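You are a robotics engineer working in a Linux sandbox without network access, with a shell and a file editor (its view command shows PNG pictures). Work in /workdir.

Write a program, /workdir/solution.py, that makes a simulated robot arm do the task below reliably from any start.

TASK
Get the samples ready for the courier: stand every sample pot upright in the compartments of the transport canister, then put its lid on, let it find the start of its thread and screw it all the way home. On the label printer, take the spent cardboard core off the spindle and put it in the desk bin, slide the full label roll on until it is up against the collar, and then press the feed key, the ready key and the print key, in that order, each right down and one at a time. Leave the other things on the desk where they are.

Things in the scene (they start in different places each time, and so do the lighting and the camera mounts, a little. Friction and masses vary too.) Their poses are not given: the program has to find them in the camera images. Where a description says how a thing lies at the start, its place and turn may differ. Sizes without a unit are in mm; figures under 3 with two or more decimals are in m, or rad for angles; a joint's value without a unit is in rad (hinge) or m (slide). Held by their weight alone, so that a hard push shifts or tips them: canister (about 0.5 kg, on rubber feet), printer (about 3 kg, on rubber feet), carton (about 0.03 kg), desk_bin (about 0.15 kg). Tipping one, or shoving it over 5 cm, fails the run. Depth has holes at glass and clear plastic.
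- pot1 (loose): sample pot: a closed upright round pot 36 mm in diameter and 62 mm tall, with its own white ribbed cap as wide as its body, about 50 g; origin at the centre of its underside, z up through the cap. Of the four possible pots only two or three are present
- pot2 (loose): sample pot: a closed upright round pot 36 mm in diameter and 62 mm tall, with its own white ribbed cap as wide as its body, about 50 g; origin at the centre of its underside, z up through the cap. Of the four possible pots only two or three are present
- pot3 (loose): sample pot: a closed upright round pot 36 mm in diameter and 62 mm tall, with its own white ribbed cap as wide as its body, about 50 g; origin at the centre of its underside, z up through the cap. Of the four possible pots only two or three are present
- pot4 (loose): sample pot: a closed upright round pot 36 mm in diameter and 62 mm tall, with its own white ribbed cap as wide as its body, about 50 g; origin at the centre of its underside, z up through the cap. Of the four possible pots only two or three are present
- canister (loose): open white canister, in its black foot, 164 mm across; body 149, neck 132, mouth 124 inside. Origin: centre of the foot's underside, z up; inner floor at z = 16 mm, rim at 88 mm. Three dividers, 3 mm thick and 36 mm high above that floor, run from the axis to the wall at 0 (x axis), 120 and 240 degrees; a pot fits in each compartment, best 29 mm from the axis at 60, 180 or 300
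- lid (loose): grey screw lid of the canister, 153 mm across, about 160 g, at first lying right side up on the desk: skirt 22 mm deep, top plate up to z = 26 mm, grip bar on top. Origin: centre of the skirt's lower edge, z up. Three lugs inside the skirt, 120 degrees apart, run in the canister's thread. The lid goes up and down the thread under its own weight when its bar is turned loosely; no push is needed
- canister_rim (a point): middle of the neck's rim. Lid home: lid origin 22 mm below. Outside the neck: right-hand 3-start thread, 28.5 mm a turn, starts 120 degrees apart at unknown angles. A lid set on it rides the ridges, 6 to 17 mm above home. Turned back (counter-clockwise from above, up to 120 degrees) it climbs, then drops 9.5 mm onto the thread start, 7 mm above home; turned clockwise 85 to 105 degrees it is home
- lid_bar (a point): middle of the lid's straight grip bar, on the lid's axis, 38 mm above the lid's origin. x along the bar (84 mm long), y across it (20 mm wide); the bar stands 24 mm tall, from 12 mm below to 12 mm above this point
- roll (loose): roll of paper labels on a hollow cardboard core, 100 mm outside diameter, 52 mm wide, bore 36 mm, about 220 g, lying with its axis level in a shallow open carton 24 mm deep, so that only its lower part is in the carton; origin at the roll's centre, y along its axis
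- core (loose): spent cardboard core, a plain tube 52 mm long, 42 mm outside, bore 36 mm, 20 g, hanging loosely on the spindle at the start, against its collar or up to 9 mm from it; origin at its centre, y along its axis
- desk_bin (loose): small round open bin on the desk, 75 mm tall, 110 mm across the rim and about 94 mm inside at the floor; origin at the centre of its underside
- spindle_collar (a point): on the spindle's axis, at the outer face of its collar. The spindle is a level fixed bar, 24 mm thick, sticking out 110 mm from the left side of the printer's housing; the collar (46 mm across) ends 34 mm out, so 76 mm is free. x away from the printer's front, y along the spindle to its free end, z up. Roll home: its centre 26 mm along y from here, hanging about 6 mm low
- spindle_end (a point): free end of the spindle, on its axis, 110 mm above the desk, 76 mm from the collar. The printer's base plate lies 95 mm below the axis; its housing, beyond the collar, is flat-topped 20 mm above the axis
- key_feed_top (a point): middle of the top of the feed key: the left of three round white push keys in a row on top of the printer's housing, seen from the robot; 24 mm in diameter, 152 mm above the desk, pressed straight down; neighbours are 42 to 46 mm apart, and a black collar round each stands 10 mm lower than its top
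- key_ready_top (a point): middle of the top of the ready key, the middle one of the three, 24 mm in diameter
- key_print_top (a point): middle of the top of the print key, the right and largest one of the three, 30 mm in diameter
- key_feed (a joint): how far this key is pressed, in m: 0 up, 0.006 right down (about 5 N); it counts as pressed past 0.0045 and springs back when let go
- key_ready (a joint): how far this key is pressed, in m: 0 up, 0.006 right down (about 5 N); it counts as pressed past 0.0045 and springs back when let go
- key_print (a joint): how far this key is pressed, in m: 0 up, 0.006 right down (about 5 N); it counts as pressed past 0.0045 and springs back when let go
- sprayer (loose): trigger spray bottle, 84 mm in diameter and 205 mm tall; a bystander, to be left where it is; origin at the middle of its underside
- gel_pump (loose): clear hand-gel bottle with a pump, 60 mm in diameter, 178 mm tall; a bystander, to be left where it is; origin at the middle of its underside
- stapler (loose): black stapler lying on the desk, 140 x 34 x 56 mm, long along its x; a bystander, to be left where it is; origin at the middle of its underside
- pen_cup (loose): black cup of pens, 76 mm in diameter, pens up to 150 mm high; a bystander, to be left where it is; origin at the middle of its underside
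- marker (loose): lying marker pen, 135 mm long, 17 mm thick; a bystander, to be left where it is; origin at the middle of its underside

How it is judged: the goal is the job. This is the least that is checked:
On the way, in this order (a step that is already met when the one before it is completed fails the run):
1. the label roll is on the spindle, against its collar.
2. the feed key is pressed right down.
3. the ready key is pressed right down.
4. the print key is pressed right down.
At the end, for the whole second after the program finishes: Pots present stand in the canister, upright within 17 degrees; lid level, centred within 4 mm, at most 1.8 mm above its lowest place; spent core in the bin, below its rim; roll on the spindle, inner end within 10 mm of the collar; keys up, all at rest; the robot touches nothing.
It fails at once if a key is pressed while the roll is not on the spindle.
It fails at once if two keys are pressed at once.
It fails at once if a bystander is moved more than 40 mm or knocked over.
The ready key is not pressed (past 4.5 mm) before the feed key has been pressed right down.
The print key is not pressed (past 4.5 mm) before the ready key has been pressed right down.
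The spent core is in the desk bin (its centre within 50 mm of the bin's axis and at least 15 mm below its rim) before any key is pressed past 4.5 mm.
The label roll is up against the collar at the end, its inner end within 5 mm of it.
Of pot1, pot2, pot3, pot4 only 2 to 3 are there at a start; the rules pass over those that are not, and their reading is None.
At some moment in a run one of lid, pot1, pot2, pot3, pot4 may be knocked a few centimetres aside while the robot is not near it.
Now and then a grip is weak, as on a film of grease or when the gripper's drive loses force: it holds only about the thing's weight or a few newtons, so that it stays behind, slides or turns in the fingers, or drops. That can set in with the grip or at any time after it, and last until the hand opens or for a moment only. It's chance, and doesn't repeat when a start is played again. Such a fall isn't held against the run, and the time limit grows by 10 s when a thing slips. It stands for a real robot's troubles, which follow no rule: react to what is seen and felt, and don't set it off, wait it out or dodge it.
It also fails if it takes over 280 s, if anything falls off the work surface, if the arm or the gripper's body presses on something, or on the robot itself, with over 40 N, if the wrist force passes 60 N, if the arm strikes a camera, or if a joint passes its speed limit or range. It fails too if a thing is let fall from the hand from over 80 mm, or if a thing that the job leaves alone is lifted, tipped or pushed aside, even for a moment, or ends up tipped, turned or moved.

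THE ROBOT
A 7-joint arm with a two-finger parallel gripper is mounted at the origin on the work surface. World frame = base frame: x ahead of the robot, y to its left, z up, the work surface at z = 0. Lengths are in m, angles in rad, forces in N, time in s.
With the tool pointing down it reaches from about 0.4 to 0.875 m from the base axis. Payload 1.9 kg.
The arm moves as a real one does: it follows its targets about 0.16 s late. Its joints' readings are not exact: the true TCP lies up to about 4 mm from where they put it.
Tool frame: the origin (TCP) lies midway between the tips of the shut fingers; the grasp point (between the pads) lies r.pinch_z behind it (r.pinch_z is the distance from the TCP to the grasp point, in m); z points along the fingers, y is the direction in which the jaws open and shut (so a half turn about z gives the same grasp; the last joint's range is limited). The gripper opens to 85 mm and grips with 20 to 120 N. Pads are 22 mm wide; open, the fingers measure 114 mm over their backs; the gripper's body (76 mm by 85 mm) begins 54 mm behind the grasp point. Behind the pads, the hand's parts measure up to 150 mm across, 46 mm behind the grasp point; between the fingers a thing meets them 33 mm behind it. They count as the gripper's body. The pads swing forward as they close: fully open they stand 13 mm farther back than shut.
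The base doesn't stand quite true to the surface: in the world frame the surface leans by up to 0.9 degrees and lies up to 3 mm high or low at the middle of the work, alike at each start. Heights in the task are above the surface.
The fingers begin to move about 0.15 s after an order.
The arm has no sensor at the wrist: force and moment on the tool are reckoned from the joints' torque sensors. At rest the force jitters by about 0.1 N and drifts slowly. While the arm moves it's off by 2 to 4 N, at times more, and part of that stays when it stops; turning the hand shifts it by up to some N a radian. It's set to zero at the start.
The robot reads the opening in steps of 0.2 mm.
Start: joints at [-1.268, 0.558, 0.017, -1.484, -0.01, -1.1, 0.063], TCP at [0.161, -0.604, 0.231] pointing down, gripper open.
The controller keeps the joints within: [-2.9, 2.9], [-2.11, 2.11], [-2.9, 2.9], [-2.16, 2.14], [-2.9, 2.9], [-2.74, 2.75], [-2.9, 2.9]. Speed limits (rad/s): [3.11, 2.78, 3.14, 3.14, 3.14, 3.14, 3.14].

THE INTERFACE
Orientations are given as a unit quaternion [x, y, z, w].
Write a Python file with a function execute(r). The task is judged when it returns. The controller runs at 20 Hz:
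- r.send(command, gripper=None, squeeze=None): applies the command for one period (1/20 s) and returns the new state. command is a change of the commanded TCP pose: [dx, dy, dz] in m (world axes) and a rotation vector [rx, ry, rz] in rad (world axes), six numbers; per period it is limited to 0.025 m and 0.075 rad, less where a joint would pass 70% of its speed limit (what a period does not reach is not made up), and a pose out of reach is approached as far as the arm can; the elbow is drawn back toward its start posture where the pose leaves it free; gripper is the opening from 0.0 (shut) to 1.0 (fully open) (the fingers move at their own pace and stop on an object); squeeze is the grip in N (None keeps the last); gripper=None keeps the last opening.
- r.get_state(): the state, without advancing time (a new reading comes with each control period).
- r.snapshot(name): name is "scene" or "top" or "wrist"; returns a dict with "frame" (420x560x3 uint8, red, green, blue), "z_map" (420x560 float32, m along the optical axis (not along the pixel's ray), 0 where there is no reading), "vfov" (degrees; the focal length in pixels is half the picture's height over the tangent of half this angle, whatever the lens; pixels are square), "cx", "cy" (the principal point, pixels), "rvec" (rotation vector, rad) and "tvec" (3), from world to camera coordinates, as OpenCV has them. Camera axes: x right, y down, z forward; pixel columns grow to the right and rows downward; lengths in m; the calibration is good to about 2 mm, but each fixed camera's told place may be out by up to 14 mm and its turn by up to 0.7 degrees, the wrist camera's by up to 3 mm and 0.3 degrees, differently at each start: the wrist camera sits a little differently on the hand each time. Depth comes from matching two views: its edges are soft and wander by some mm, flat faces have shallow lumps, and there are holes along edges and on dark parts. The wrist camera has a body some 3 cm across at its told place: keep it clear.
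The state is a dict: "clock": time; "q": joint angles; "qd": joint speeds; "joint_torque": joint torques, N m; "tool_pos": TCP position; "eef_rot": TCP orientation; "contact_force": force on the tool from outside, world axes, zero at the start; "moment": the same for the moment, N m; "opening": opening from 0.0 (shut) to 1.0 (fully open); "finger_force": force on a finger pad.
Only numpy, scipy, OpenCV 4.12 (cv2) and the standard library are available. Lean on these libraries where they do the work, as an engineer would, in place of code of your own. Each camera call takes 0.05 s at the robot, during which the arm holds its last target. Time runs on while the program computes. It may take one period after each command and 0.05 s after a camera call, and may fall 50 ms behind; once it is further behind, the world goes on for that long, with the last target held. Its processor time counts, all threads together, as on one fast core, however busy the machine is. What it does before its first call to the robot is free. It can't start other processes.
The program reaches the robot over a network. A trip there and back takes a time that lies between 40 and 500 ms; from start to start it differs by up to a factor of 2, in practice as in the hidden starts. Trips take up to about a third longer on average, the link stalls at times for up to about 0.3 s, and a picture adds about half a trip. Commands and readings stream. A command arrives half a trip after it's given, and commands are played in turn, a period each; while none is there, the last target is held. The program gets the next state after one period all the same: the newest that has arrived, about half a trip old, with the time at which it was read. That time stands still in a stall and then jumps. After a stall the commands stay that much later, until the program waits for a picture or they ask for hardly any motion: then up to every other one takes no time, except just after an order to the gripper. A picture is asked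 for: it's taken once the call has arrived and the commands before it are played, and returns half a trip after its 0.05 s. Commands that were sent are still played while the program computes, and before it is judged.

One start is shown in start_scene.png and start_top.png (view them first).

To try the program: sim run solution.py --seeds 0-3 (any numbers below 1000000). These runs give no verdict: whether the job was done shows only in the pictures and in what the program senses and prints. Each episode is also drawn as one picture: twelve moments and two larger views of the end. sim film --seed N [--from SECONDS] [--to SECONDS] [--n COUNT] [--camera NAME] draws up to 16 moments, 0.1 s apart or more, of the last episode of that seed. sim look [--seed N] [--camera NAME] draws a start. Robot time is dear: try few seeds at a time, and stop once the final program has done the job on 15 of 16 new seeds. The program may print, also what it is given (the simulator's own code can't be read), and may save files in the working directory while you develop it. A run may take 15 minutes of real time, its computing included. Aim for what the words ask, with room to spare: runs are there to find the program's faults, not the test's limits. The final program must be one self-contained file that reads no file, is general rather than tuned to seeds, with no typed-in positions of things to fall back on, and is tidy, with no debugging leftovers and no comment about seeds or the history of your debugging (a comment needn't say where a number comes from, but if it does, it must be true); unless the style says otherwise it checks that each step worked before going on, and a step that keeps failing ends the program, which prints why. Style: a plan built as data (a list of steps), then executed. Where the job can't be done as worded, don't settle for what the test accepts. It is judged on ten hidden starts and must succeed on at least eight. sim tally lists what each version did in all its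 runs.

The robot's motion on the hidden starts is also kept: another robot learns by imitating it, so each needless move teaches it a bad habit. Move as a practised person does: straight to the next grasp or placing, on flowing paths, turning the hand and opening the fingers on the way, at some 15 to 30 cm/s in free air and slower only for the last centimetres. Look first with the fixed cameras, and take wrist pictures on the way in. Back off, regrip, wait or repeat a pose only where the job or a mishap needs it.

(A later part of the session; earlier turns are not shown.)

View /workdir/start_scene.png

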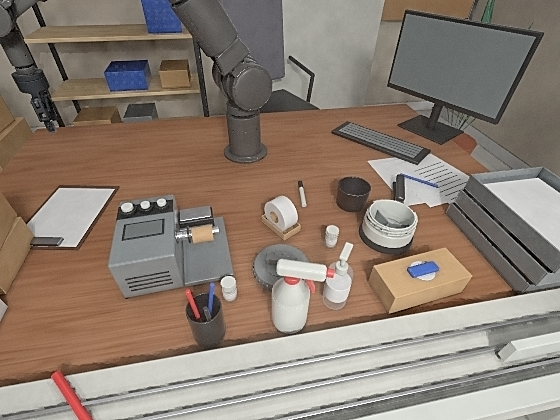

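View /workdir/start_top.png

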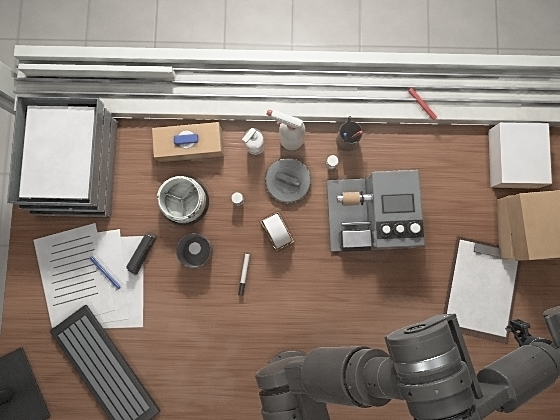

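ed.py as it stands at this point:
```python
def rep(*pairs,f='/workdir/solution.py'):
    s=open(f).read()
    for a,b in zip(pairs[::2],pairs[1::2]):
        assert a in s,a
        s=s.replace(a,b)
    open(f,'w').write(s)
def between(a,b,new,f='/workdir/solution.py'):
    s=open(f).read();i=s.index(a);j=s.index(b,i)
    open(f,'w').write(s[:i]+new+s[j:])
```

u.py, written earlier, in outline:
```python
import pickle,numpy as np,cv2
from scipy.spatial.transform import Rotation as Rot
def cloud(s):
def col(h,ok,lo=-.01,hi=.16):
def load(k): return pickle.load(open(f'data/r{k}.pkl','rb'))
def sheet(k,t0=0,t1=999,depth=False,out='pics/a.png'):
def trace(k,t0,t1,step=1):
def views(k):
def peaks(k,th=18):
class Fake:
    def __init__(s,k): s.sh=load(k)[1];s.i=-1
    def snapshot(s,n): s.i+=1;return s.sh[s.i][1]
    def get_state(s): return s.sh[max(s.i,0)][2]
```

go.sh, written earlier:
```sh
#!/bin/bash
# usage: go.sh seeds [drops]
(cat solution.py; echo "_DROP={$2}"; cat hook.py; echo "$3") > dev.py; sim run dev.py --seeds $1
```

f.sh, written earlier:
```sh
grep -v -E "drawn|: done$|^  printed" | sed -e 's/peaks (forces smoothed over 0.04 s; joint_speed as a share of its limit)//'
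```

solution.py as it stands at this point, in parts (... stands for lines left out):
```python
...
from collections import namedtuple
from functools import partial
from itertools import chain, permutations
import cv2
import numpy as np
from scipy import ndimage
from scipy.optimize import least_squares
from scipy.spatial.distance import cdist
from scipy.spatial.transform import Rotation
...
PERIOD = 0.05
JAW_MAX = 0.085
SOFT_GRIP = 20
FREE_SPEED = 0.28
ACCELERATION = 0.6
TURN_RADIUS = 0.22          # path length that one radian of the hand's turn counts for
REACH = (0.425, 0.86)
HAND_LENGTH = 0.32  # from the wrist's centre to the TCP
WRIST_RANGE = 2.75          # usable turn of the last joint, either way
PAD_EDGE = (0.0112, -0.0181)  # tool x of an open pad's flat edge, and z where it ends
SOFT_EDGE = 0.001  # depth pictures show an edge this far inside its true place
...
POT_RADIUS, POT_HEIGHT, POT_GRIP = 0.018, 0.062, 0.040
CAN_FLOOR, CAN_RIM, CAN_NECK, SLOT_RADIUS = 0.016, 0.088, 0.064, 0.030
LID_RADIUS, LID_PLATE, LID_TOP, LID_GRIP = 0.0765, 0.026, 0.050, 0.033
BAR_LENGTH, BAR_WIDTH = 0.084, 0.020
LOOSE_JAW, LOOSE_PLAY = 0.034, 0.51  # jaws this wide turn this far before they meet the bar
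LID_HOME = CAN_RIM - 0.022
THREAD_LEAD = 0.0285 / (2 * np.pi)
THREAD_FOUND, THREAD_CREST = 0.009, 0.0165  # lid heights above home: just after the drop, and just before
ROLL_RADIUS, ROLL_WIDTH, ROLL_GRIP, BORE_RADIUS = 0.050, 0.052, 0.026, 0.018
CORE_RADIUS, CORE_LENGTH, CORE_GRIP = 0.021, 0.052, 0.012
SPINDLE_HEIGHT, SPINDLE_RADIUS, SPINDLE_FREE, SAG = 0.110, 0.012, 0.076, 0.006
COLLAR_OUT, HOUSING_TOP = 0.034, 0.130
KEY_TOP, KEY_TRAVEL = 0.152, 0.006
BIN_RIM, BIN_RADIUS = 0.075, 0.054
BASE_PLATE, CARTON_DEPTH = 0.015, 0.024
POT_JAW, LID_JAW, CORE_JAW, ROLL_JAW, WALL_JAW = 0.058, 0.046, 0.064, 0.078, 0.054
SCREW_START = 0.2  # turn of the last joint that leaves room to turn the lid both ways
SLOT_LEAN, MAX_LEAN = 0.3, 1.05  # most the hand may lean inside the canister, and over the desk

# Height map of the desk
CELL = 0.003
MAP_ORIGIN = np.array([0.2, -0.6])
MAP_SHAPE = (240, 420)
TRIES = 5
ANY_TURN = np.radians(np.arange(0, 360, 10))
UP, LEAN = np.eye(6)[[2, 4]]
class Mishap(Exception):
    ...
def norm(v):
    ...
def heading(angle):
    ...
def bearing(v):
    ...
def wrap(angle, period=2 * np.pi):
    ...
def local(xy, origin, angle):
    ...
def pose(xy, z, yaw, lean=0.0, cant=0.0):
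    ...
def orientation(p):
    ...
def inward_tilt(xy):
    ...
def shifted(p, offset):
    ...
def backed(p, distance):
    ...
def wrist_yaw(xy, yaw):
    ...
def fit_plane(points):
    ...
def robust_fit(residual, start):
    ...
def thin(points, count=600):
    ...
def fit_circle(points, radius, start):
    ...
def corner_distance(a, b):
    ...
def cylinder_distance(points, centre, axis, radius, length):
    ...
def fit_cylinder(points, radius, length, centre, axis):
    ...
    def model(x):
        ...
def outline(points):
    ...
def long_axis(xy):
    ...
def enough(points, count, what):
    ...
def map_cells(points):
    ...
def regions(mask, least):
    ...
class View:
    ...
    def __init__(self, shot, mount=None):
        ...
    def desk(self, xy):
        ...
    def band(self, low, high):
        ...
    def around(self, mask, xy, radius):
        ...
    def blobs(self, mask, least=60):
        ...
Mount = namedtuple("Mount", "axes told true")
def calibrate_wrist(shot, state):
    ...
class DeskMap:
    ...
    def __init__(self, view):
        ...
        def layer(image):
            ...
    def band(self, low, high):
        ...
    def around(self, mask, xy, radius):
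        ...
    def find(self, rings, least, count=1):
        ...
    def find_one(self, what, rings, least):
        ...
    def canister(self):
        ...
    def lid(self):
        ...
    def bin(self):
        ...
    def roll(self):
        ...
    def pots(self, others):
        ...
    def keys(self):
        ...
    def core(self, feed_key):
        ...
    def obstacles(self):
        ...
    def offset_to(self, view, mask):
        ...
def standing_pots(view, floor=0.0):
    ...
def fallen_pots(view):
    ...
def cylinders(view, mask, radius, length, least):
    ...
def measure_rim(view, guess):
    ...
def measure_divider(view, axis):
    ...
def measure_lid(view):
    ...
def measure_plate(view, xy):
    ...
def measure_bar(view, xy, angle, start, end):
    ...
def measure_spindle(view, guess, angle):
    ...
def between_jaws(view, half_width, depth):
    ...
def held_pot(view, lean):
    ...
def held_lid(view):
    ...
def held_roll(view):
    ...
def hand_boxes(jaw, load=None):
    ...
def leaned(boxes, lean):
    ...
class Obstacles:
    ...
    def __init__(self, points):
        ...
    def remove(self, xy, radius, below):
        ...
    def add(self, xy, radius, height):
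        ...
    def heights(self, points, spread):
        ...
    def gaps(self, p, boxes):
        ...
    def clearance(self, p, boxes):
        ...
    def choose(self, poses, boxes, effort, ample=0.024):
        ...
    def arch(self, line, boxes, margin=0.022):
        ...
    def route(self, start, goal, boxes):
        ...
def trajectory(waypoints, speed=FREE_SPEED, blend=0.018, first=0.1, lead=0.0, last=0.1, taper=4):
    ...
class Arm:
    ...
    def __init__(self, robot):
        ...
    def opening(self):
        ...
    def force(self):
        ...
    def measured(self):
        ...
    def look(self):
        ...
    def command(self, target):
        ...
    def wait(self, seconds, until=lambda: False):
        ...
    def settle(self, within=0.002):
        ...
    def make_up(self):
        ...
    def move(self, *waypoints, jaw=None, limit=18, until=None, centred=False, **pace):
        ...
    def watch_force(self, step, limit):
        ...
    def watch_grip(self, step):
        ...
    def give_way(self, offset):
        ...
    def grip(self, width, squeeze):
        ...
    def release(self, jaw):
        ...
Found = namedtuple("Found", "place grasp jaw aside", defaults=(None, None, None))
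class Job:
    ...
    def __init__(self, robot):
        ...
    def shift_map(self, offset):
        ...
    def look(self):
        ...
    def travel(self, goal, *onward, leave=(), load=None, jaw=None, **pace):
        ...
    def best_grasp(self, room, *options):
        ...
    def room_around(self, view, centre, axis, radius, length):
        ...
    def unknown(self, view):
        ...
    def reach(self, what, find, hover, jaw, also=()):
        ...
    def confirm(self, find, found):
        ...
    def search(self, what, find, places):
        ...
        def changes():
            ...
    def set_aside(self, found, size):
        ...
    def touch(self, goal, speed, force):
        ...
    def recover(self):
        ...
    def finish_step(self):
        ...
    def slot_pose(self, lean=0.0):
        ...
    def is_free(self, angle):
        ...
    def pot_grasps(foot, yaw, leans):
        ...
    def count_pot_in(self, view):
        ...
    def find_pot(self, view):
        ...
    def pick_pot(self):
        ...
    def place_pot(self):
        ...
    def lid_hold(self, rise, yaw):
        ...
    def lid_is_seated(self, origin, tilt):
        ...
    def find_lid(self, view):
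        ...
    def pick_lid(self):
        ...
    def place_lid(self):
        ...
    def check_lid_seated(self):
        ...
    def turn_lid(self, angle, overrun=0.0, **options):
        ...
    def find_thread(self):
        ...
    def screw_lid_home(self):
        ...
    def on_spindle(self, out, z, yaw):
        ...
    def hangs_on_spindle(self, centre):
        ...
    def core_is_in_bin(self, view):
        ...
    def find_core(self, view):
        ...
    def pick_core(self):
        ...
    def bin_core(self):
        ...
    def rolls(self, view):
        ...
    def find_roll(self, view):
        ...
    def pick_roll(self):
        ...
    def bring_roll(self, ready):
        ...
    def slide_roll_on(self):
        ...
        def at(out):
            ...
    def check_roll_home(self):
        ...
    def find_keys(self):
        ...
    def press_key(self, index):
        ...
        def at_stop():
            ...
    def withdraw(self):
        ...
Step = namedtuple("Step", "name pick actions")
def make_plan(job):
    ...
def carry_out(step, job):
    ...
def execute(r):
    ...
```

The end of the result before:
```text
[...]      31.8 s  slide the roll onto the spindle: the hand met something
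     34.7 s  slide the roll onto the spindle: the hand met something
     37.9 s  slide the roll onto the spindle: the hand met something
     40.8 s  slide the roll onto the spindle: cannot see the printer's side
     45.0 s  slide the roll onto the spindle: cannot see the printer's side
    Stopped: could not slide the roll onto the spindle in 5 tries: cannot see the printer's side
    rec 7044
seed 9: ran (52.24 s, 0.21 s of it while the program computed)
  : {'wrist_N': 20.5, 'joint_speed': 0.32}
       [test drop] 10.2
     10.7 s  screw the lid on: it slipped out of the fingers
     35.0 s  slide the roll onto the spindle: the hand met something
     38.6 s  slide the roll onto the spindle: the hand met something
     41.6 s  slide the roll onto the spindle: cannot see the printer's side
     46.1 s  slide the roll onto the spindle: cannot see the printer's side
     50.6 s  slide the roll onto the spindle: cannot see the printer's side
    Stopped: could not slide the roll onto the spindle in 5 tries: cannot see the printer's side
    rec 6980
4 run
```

```bash
cd /workdir; python3 - <<'E'
from ed import *
rep("POT_JAW, LID_JAW, CORE_JAW, ROLL_JAW, WALL_JAW = 0.058,","POT_JAW, TIGHT_JAW, LID_JAW, CORE_JAW, ROLL_JAW, WALL_JAW = 0.058, 0.048,")
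E
wc -l solution.py; grep -E "^\s*def " solution.py | sort | uniq -d
(./go.sh 5,8,11,12 "1:1.0" "_ONLY=['pot 1']
$(cat part.txt)";  ./go.sh 0,2,6,13 "1:2.3,3:1.1" "_ONLY=['core','roll']
$(cat part.txt)" ) | ./f.sh
```

```text
1414 solution.py
    def __init__(self, robot):
    def around(self, mask, xy, radius):
    def band(self, low, high):
    def look(self):
seed 5: ran (45.53 s, 0.68 s of it while the program computed)
  : {'wrist_N': 40.79, 'joint_speed': 0.29}
       [test drop] 6.3
      6.8 s  stand pot 1 in the canister: it slipped out of the fingers
    The job is done.
    rec 4387
seed 8: ran (10.53 s, 0.11 s of it while the program computed)
  : {'wrist_N': 5.03, 'joint_speed': 0.24}
       [test drop] 7.0
      7.5 s  stand pot 1 in the canister: it slipped out of the fingers
    The job is done.
    rec 3095
seed 11: stopped at 300.01 s: out of time (300.01 s, 0.16 s of it while the program computed)
  : {'wrist_N': 42.23, 'joint_speed': 0.34}
    Traceback (most recent call last):
      File "/workdir/dev.py", line 1434, in execute
        try: _exec(s)
             ~~~~~^^^
      File "/workdir/dev.py", line 1410, in execute
        carry_out(step, job)
        ~~~~~~~~~^^^^^^^^^^^
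      File "/workdir/dev.py", line 1393, in carry_out
        step.pick()
        ~~~~~~~~~^^
      File "/workdir/dev.py", line 1057, in pick_pot
        self.pick_pot()
        ~~~~~~~~~~~~~^^
      File "/workdir/dev.py", line 1057, in pick_pot
        self.pick_pot()
        ~~~~~~~~~~~~~^^
      File "/workdir/dev.py", line 1057, in pick_pot
        self.pick_pot()
        ~~~~~~~~~~~~~^^
      File "/workdir/dev.py", line 1050, in pick_pot
        found = self.reach("the pot", self.find_pot, hover, POT_JAW, also=[self.canister] * self.disturbed)
      File "/workdir/dev.py", line 874, in reach
        self.travel(hover, jaw=jaw)
        ~~~~~~~~~~~^^^^^^^^^^^^^^^^
      File "/workdir/dev.py", line 849, in travel
        arm.move(*leave, *self.room.route([arm.pose, *leave][-1], goal, boxes), *onward, jaw=jaw, **pace)
        ~~~~~~~~^^^^^^^^^^^^^^^^^^^^^^^^^^^^^^^^^^^^^^^^^^^^^^^^^^^^^^^^^^^^^^^^^^^^^^^^^^^^^^^^^^^^^^^^^
      File "/workdir/dev.py", line 734, in move
        self.command(target + trim)
        ~~~~~~~~~~~~^^^^^^^^^^^^^^^
      File "/workdir/dev.py", line 700, in command
        self.state = self.robot.send(np.r_[target[:3] - self.pose[:3], turn], self.jaw / JAW_MAX, self.squeeze)
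                     ~~~~~~~~~~~~~~~^^^^^^^^^^^^^^^^^^^^^^^^^^^^^^^^^^^^^^^^^^^^^^^^^^^^^^^^^^^^^^^^^^^^^^^^^^^
      File "/workdir/dev.py", line 1429, in send
        st=s.r.send(c,g,q); s.p=s.p+c[:3]; s.log.append((s.p,g,st)); return st
    Over: ended
    
    During handling of the above exception, another exception occurred:
    
    Traceback (most recent call last):
      File "/workdir/dev.py", line 1438, in execute
        _pk.dump((s.log,s.shots),open('data/r%s.pkl'%k,'wb'))
        ~~~~~~~~^^^^^^^^^^^^^^^^^^^^^^^^^^^^^^^^^^^^^^^^^^^^^
    OSError: [Errno 27] File too large
       [test drop] 6.0
      6.5 s  stand pot 1 in the canister: it slipped out of the fingers
    rec 4096
seed 12: ran (43.9 s, 0.4 s of it while the program computed)
  : {'wrist_N': 47.58, 'joint_speed': 0.38}
       [test drop] 6.6
      7.2 s  stand pot 1 in the canister: it slipped out of the fingers
    The job is done.
    rec 1343
4 run
seed 0: ran (33.71 s, 0.38 s of it while the program computed)
  : {'wrist_N': 18.02, 'joint_speed': 0.27}
       [test drop] 6.9
      7.4 s  put the spent core in the bin: it slipped out of the fingers
       [test drop] 22.0
     22.5 s  slide the roll onto the spindle: it slipped out of the fingers
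          gap 0.0011
    The job is done.
    rec 5964
seed 2: ran (33.21 s, 0.22 s of it while the program computed)
  : {'wrist_N': 16.88, 'joint_speed': 0.35}
       [test drop] 6.7
      7.2 s  put the spent core in the bin: it slipped out of the fingers
       [test drop] 22.4
     22.9 s  slide the roll onto the spindle: it slipped out of the fingers
          gap 0.0009
    The job is done.
    rec 9502
seed 6: ran (86.23 s, 0.38 s of it while the program computed)
  : {'wrist_N': 7.09, 'joint_speed': 0.28}
       [test drop] 7.1
      7.7 s  put the spent core in the bin: it slipped out of the fingers
     21.1 s  put the spent core in the bin: cannot find the core
     42.1 s  put the spent core in the bin: cannot find the core
     63.7 s  put the spent core in the bin: cannot find the core
     84.6 s  put the spent core in the bin: cannot find the core
    Stopped: could not put the spent core in the bin in 5 tries: cannot find the core
    rec 6351
seed 13: ran (36.14 s, 0.31 s of it while the program computed)
  : {'wrist_N': 13.24, 'joint_speed': 0.35}
       [test drop] 7.2
      7.8 s  put the spent core in the bin: it slipped out of the fingers
       [test drop] 24.3
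     25.0 s  slide the roll onto the spindle: it slipped out of the fingers
          gap 0.0012
    The job is done.
    rec 6410
4 run
```

```bash
cd /workdir; python3 -c "
from u import *
sheet('6351',7,22);peaks('4387');peaks('1343')
for k in('4387','1343'):
  L=load(k)[0];t=max(L,key=lambda l:np.linalg.norm(l[2]['contact_force']))[2]['clock'];trace(k,t-1.2,t+.5,2);print()
sheet('1343',7,42,out='pics/b.png')"; sim film --seed 11 --from 7 --to 37 --n 16 --camera wrist; cp $(ls -t pics/part*_11.png|head -1) pics/c.png
```

View /workdir/pics/a.png

View /workdir/pics/c.png

```text
4387 [(20.2, 42), (39.1, 18)]
1343 [(13.2, 21), (17.5, 49)]
19.09 [476.7 115.1  15.2] [-0.  -0.4  3. ] yaw 101 F [ 2.2 -7.7  1.2] Mz 1.41 g 0 33.8 54
19.19 [476.7 115.1  14.4] [ 0.2 -0.3  3.2] yaw 101 F [ 1.4 -6.8  1.6] Mz 1.16 g 0 33.8 54
19.29 [476.7 115.1  13.6] [ 0.2 -0.4  3.2] yaw 101 F [ 2.  -6.8  1.4] Mz 1.24 g 0 33.8 54
19.39 [476.7 115.1  12.8] [ 0.1 -0.4  3. ] yaw 101 F [ 3.2 -6.6  0.9] Mz 1.40 g 0 33.8 54
19.49 [476.7 115.1  12. ] [ 0.1 -0.4  3. ] yaw 101 F [ 3.5 -7.5  1.6] Mz 1.58 g 0 33.8 54
19.59 [476.7 115.1  11.2] [ 0.1 -0.4  2.9] yaw 101 F [ 4.2 -7.8  2.2] Mz 1.71 g 0 33.8 54
19.69 [476.7 115.1  10.4] [ 0.  -0.4  2.9] yaw 101 F [ 4.5 -7.6  2. ] Mz 1.74 g 0 33.8 54
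19.79 [476.7 115.1   9.6] [ 0.  -0.4  2.9] yaw 101 F [ 5.1 -7.3  2.7] Mz 1.80 g 0 33.8 54
19.89 [476.7 115.1   8.8] [ 0.  -0.3  2.9] yaw 101 F [ 3.7 -7.9  1.9] Mz 1.66 g 0 33.8 54
19.99 [476.7 115.1   8. ] [ 0.  -0.4  2.9] yaw 101 F [ 4.  -8.2  1.9] Mz 1.74 g 0 33.8 54
20.09 [476.7 115.1   7.6] [ 0.1 -0.3  2.8] yaw 101 F [-1.6 -6.4 24.2] Mz 1.59 g 48 33.8 56
20.19 [476.7 115.1   7.6] [ 0.1 -0.3  2.7] yaw 101 F [-4.1 -5.2 36. ] Mz 1.57 g 48 33.8 57
20.29 [476.7 115.1   7.6] [ 0.2 -0.3  2.6] yaw 101 F [ 2.7 -6.9 22.7] Mz 1.46 g 48 34.5 39
20.39 [476.7 115.1   7.6] [ 0.5 -0.2  1.5] yaw 101 F [ 2.8 -7.6  1.9] Mz 1.47 g 48 47.4 0
20.49 [476.7 115.1  10.4] [ 0.1 -0.3 -2. ] yaw 101 F [ 3.5 -7.6  1.4] Mz 1.60 g 48 48.1 0
20.59 [476.7 115.1  18.5] [  0.3  -0.3 -10. ] yaw 101 F [ 3.9 -7.8  1.5] Mz 1.68 g 48 48.1 0
20.69 [476.6 115.2  28.1] [  0.4  -0.2 -19.1] yaw 101 F [ 3.4 -8.2  0.9] Mz 1.59 g 48 48.1 0

16.32 [437.4 107.1  15.6] [-0.2 -0.4  3.4] yaw -74 F [-0.4  0.   1.4] Mz -0.00 g 0 33.8 54
16.43 [437.4 107.1  14.8] [-0.2 -0.4  3.3] yaw -74 F [-1.6 -0.1  1.7] Mz -0.04 g 0 33.8 54
16.52 [437.4 107.1  14. ] [-0.4 -0.5  3.3] yaw -74 F [-1.7  0.1  1.2] Mz 0.00 g 0 33.8 54
16.62 [437.4 107.1  13.2] [-0.6 -0.5  3.3] yaw -74 F [-2.1  0.7  0.8] Mz 0.09 g 0 33.8 54
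16.73 [437.4 107.1  12.4] [-1.  -0.7  3.1] yaw -74 F [-1.1  0.4  1.4] Mz 0.05 g 0 33.8 54
16.82 [437.4 107.1  11.6] [-1.3 -0.8  3. ] yaw -74 F [-1.4  0.6  2. ] Mz 0.09 g 0 33.8 54
16.92 [437.4 107.1  10.8] [-1.5 -0.9  2.9] yaw -74 F [-0.8  0.7  1.6] Mz 0.11 g 0 33.8 54
17.02 [437.4 107.1  10. ] [-1.7 -0.9  2.8] yaw -74 F [-1.5  0.1  0.9] Mz 0.00 g 0 33.8 54
17.12 [437.4 107.1   9.2] [-1.9 -1.   2.8] yaw -74 F [-1.9 -0.   0.7] Mz -0.03 g 0 33.8 54
17.23 [437.4 107.1   8.4] [-2.1 -1.   2.7] yaw -74 F [-2.1 -0.3  4.5] Mz -0.01 g 0 33.8 54
17.32 [437.4 107.1   8.4] [-2.1 -1.2  2.5] yaw -74 F [-4.4  2.4 29. ] Mz -0.07 g 48 33.8 57
17.43 [437.4 107.1   8.4] [-2.1 -1.2  2.4] yaw -74 F [-5.6  3.4 43.4] Mz -0.05 g 48 33.8 58
17.52 [437.4 107.1   8.4] [-2.1 -1.2  2. ] yaw -74 F [-1.1  0.3  0. ] Mz -0.06 g 48 36.3 0
17.62 [437.4 107.1   8.4] [-2.5 -1.1  0.8] yaw -74 F [-1.8  0.1  0.6] Mz -0.03 g 48 47.8 0
17.73 [437.4 107.1  11.2] [-3.  -1.1 -2.6] yaw -74 F [-3.2 -1.3  0.2] Mz -0.22 g 48 48.1 0
17.82 [437.4 107.2  19.3] [ -1.2  -1.  -10.3] yaw -74 F [-2.9  0.1 -0.6] Mz -0.02 g 48 48.1 0
17.93 [437.4 107.2  28.9] [ -0.3  -0.8 -19.6] yaw -74 F [-4.   0.2  0.3] Mz -0.03 g 48 48.1 0

picture: /workdir/pics/part_3_11.png
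```

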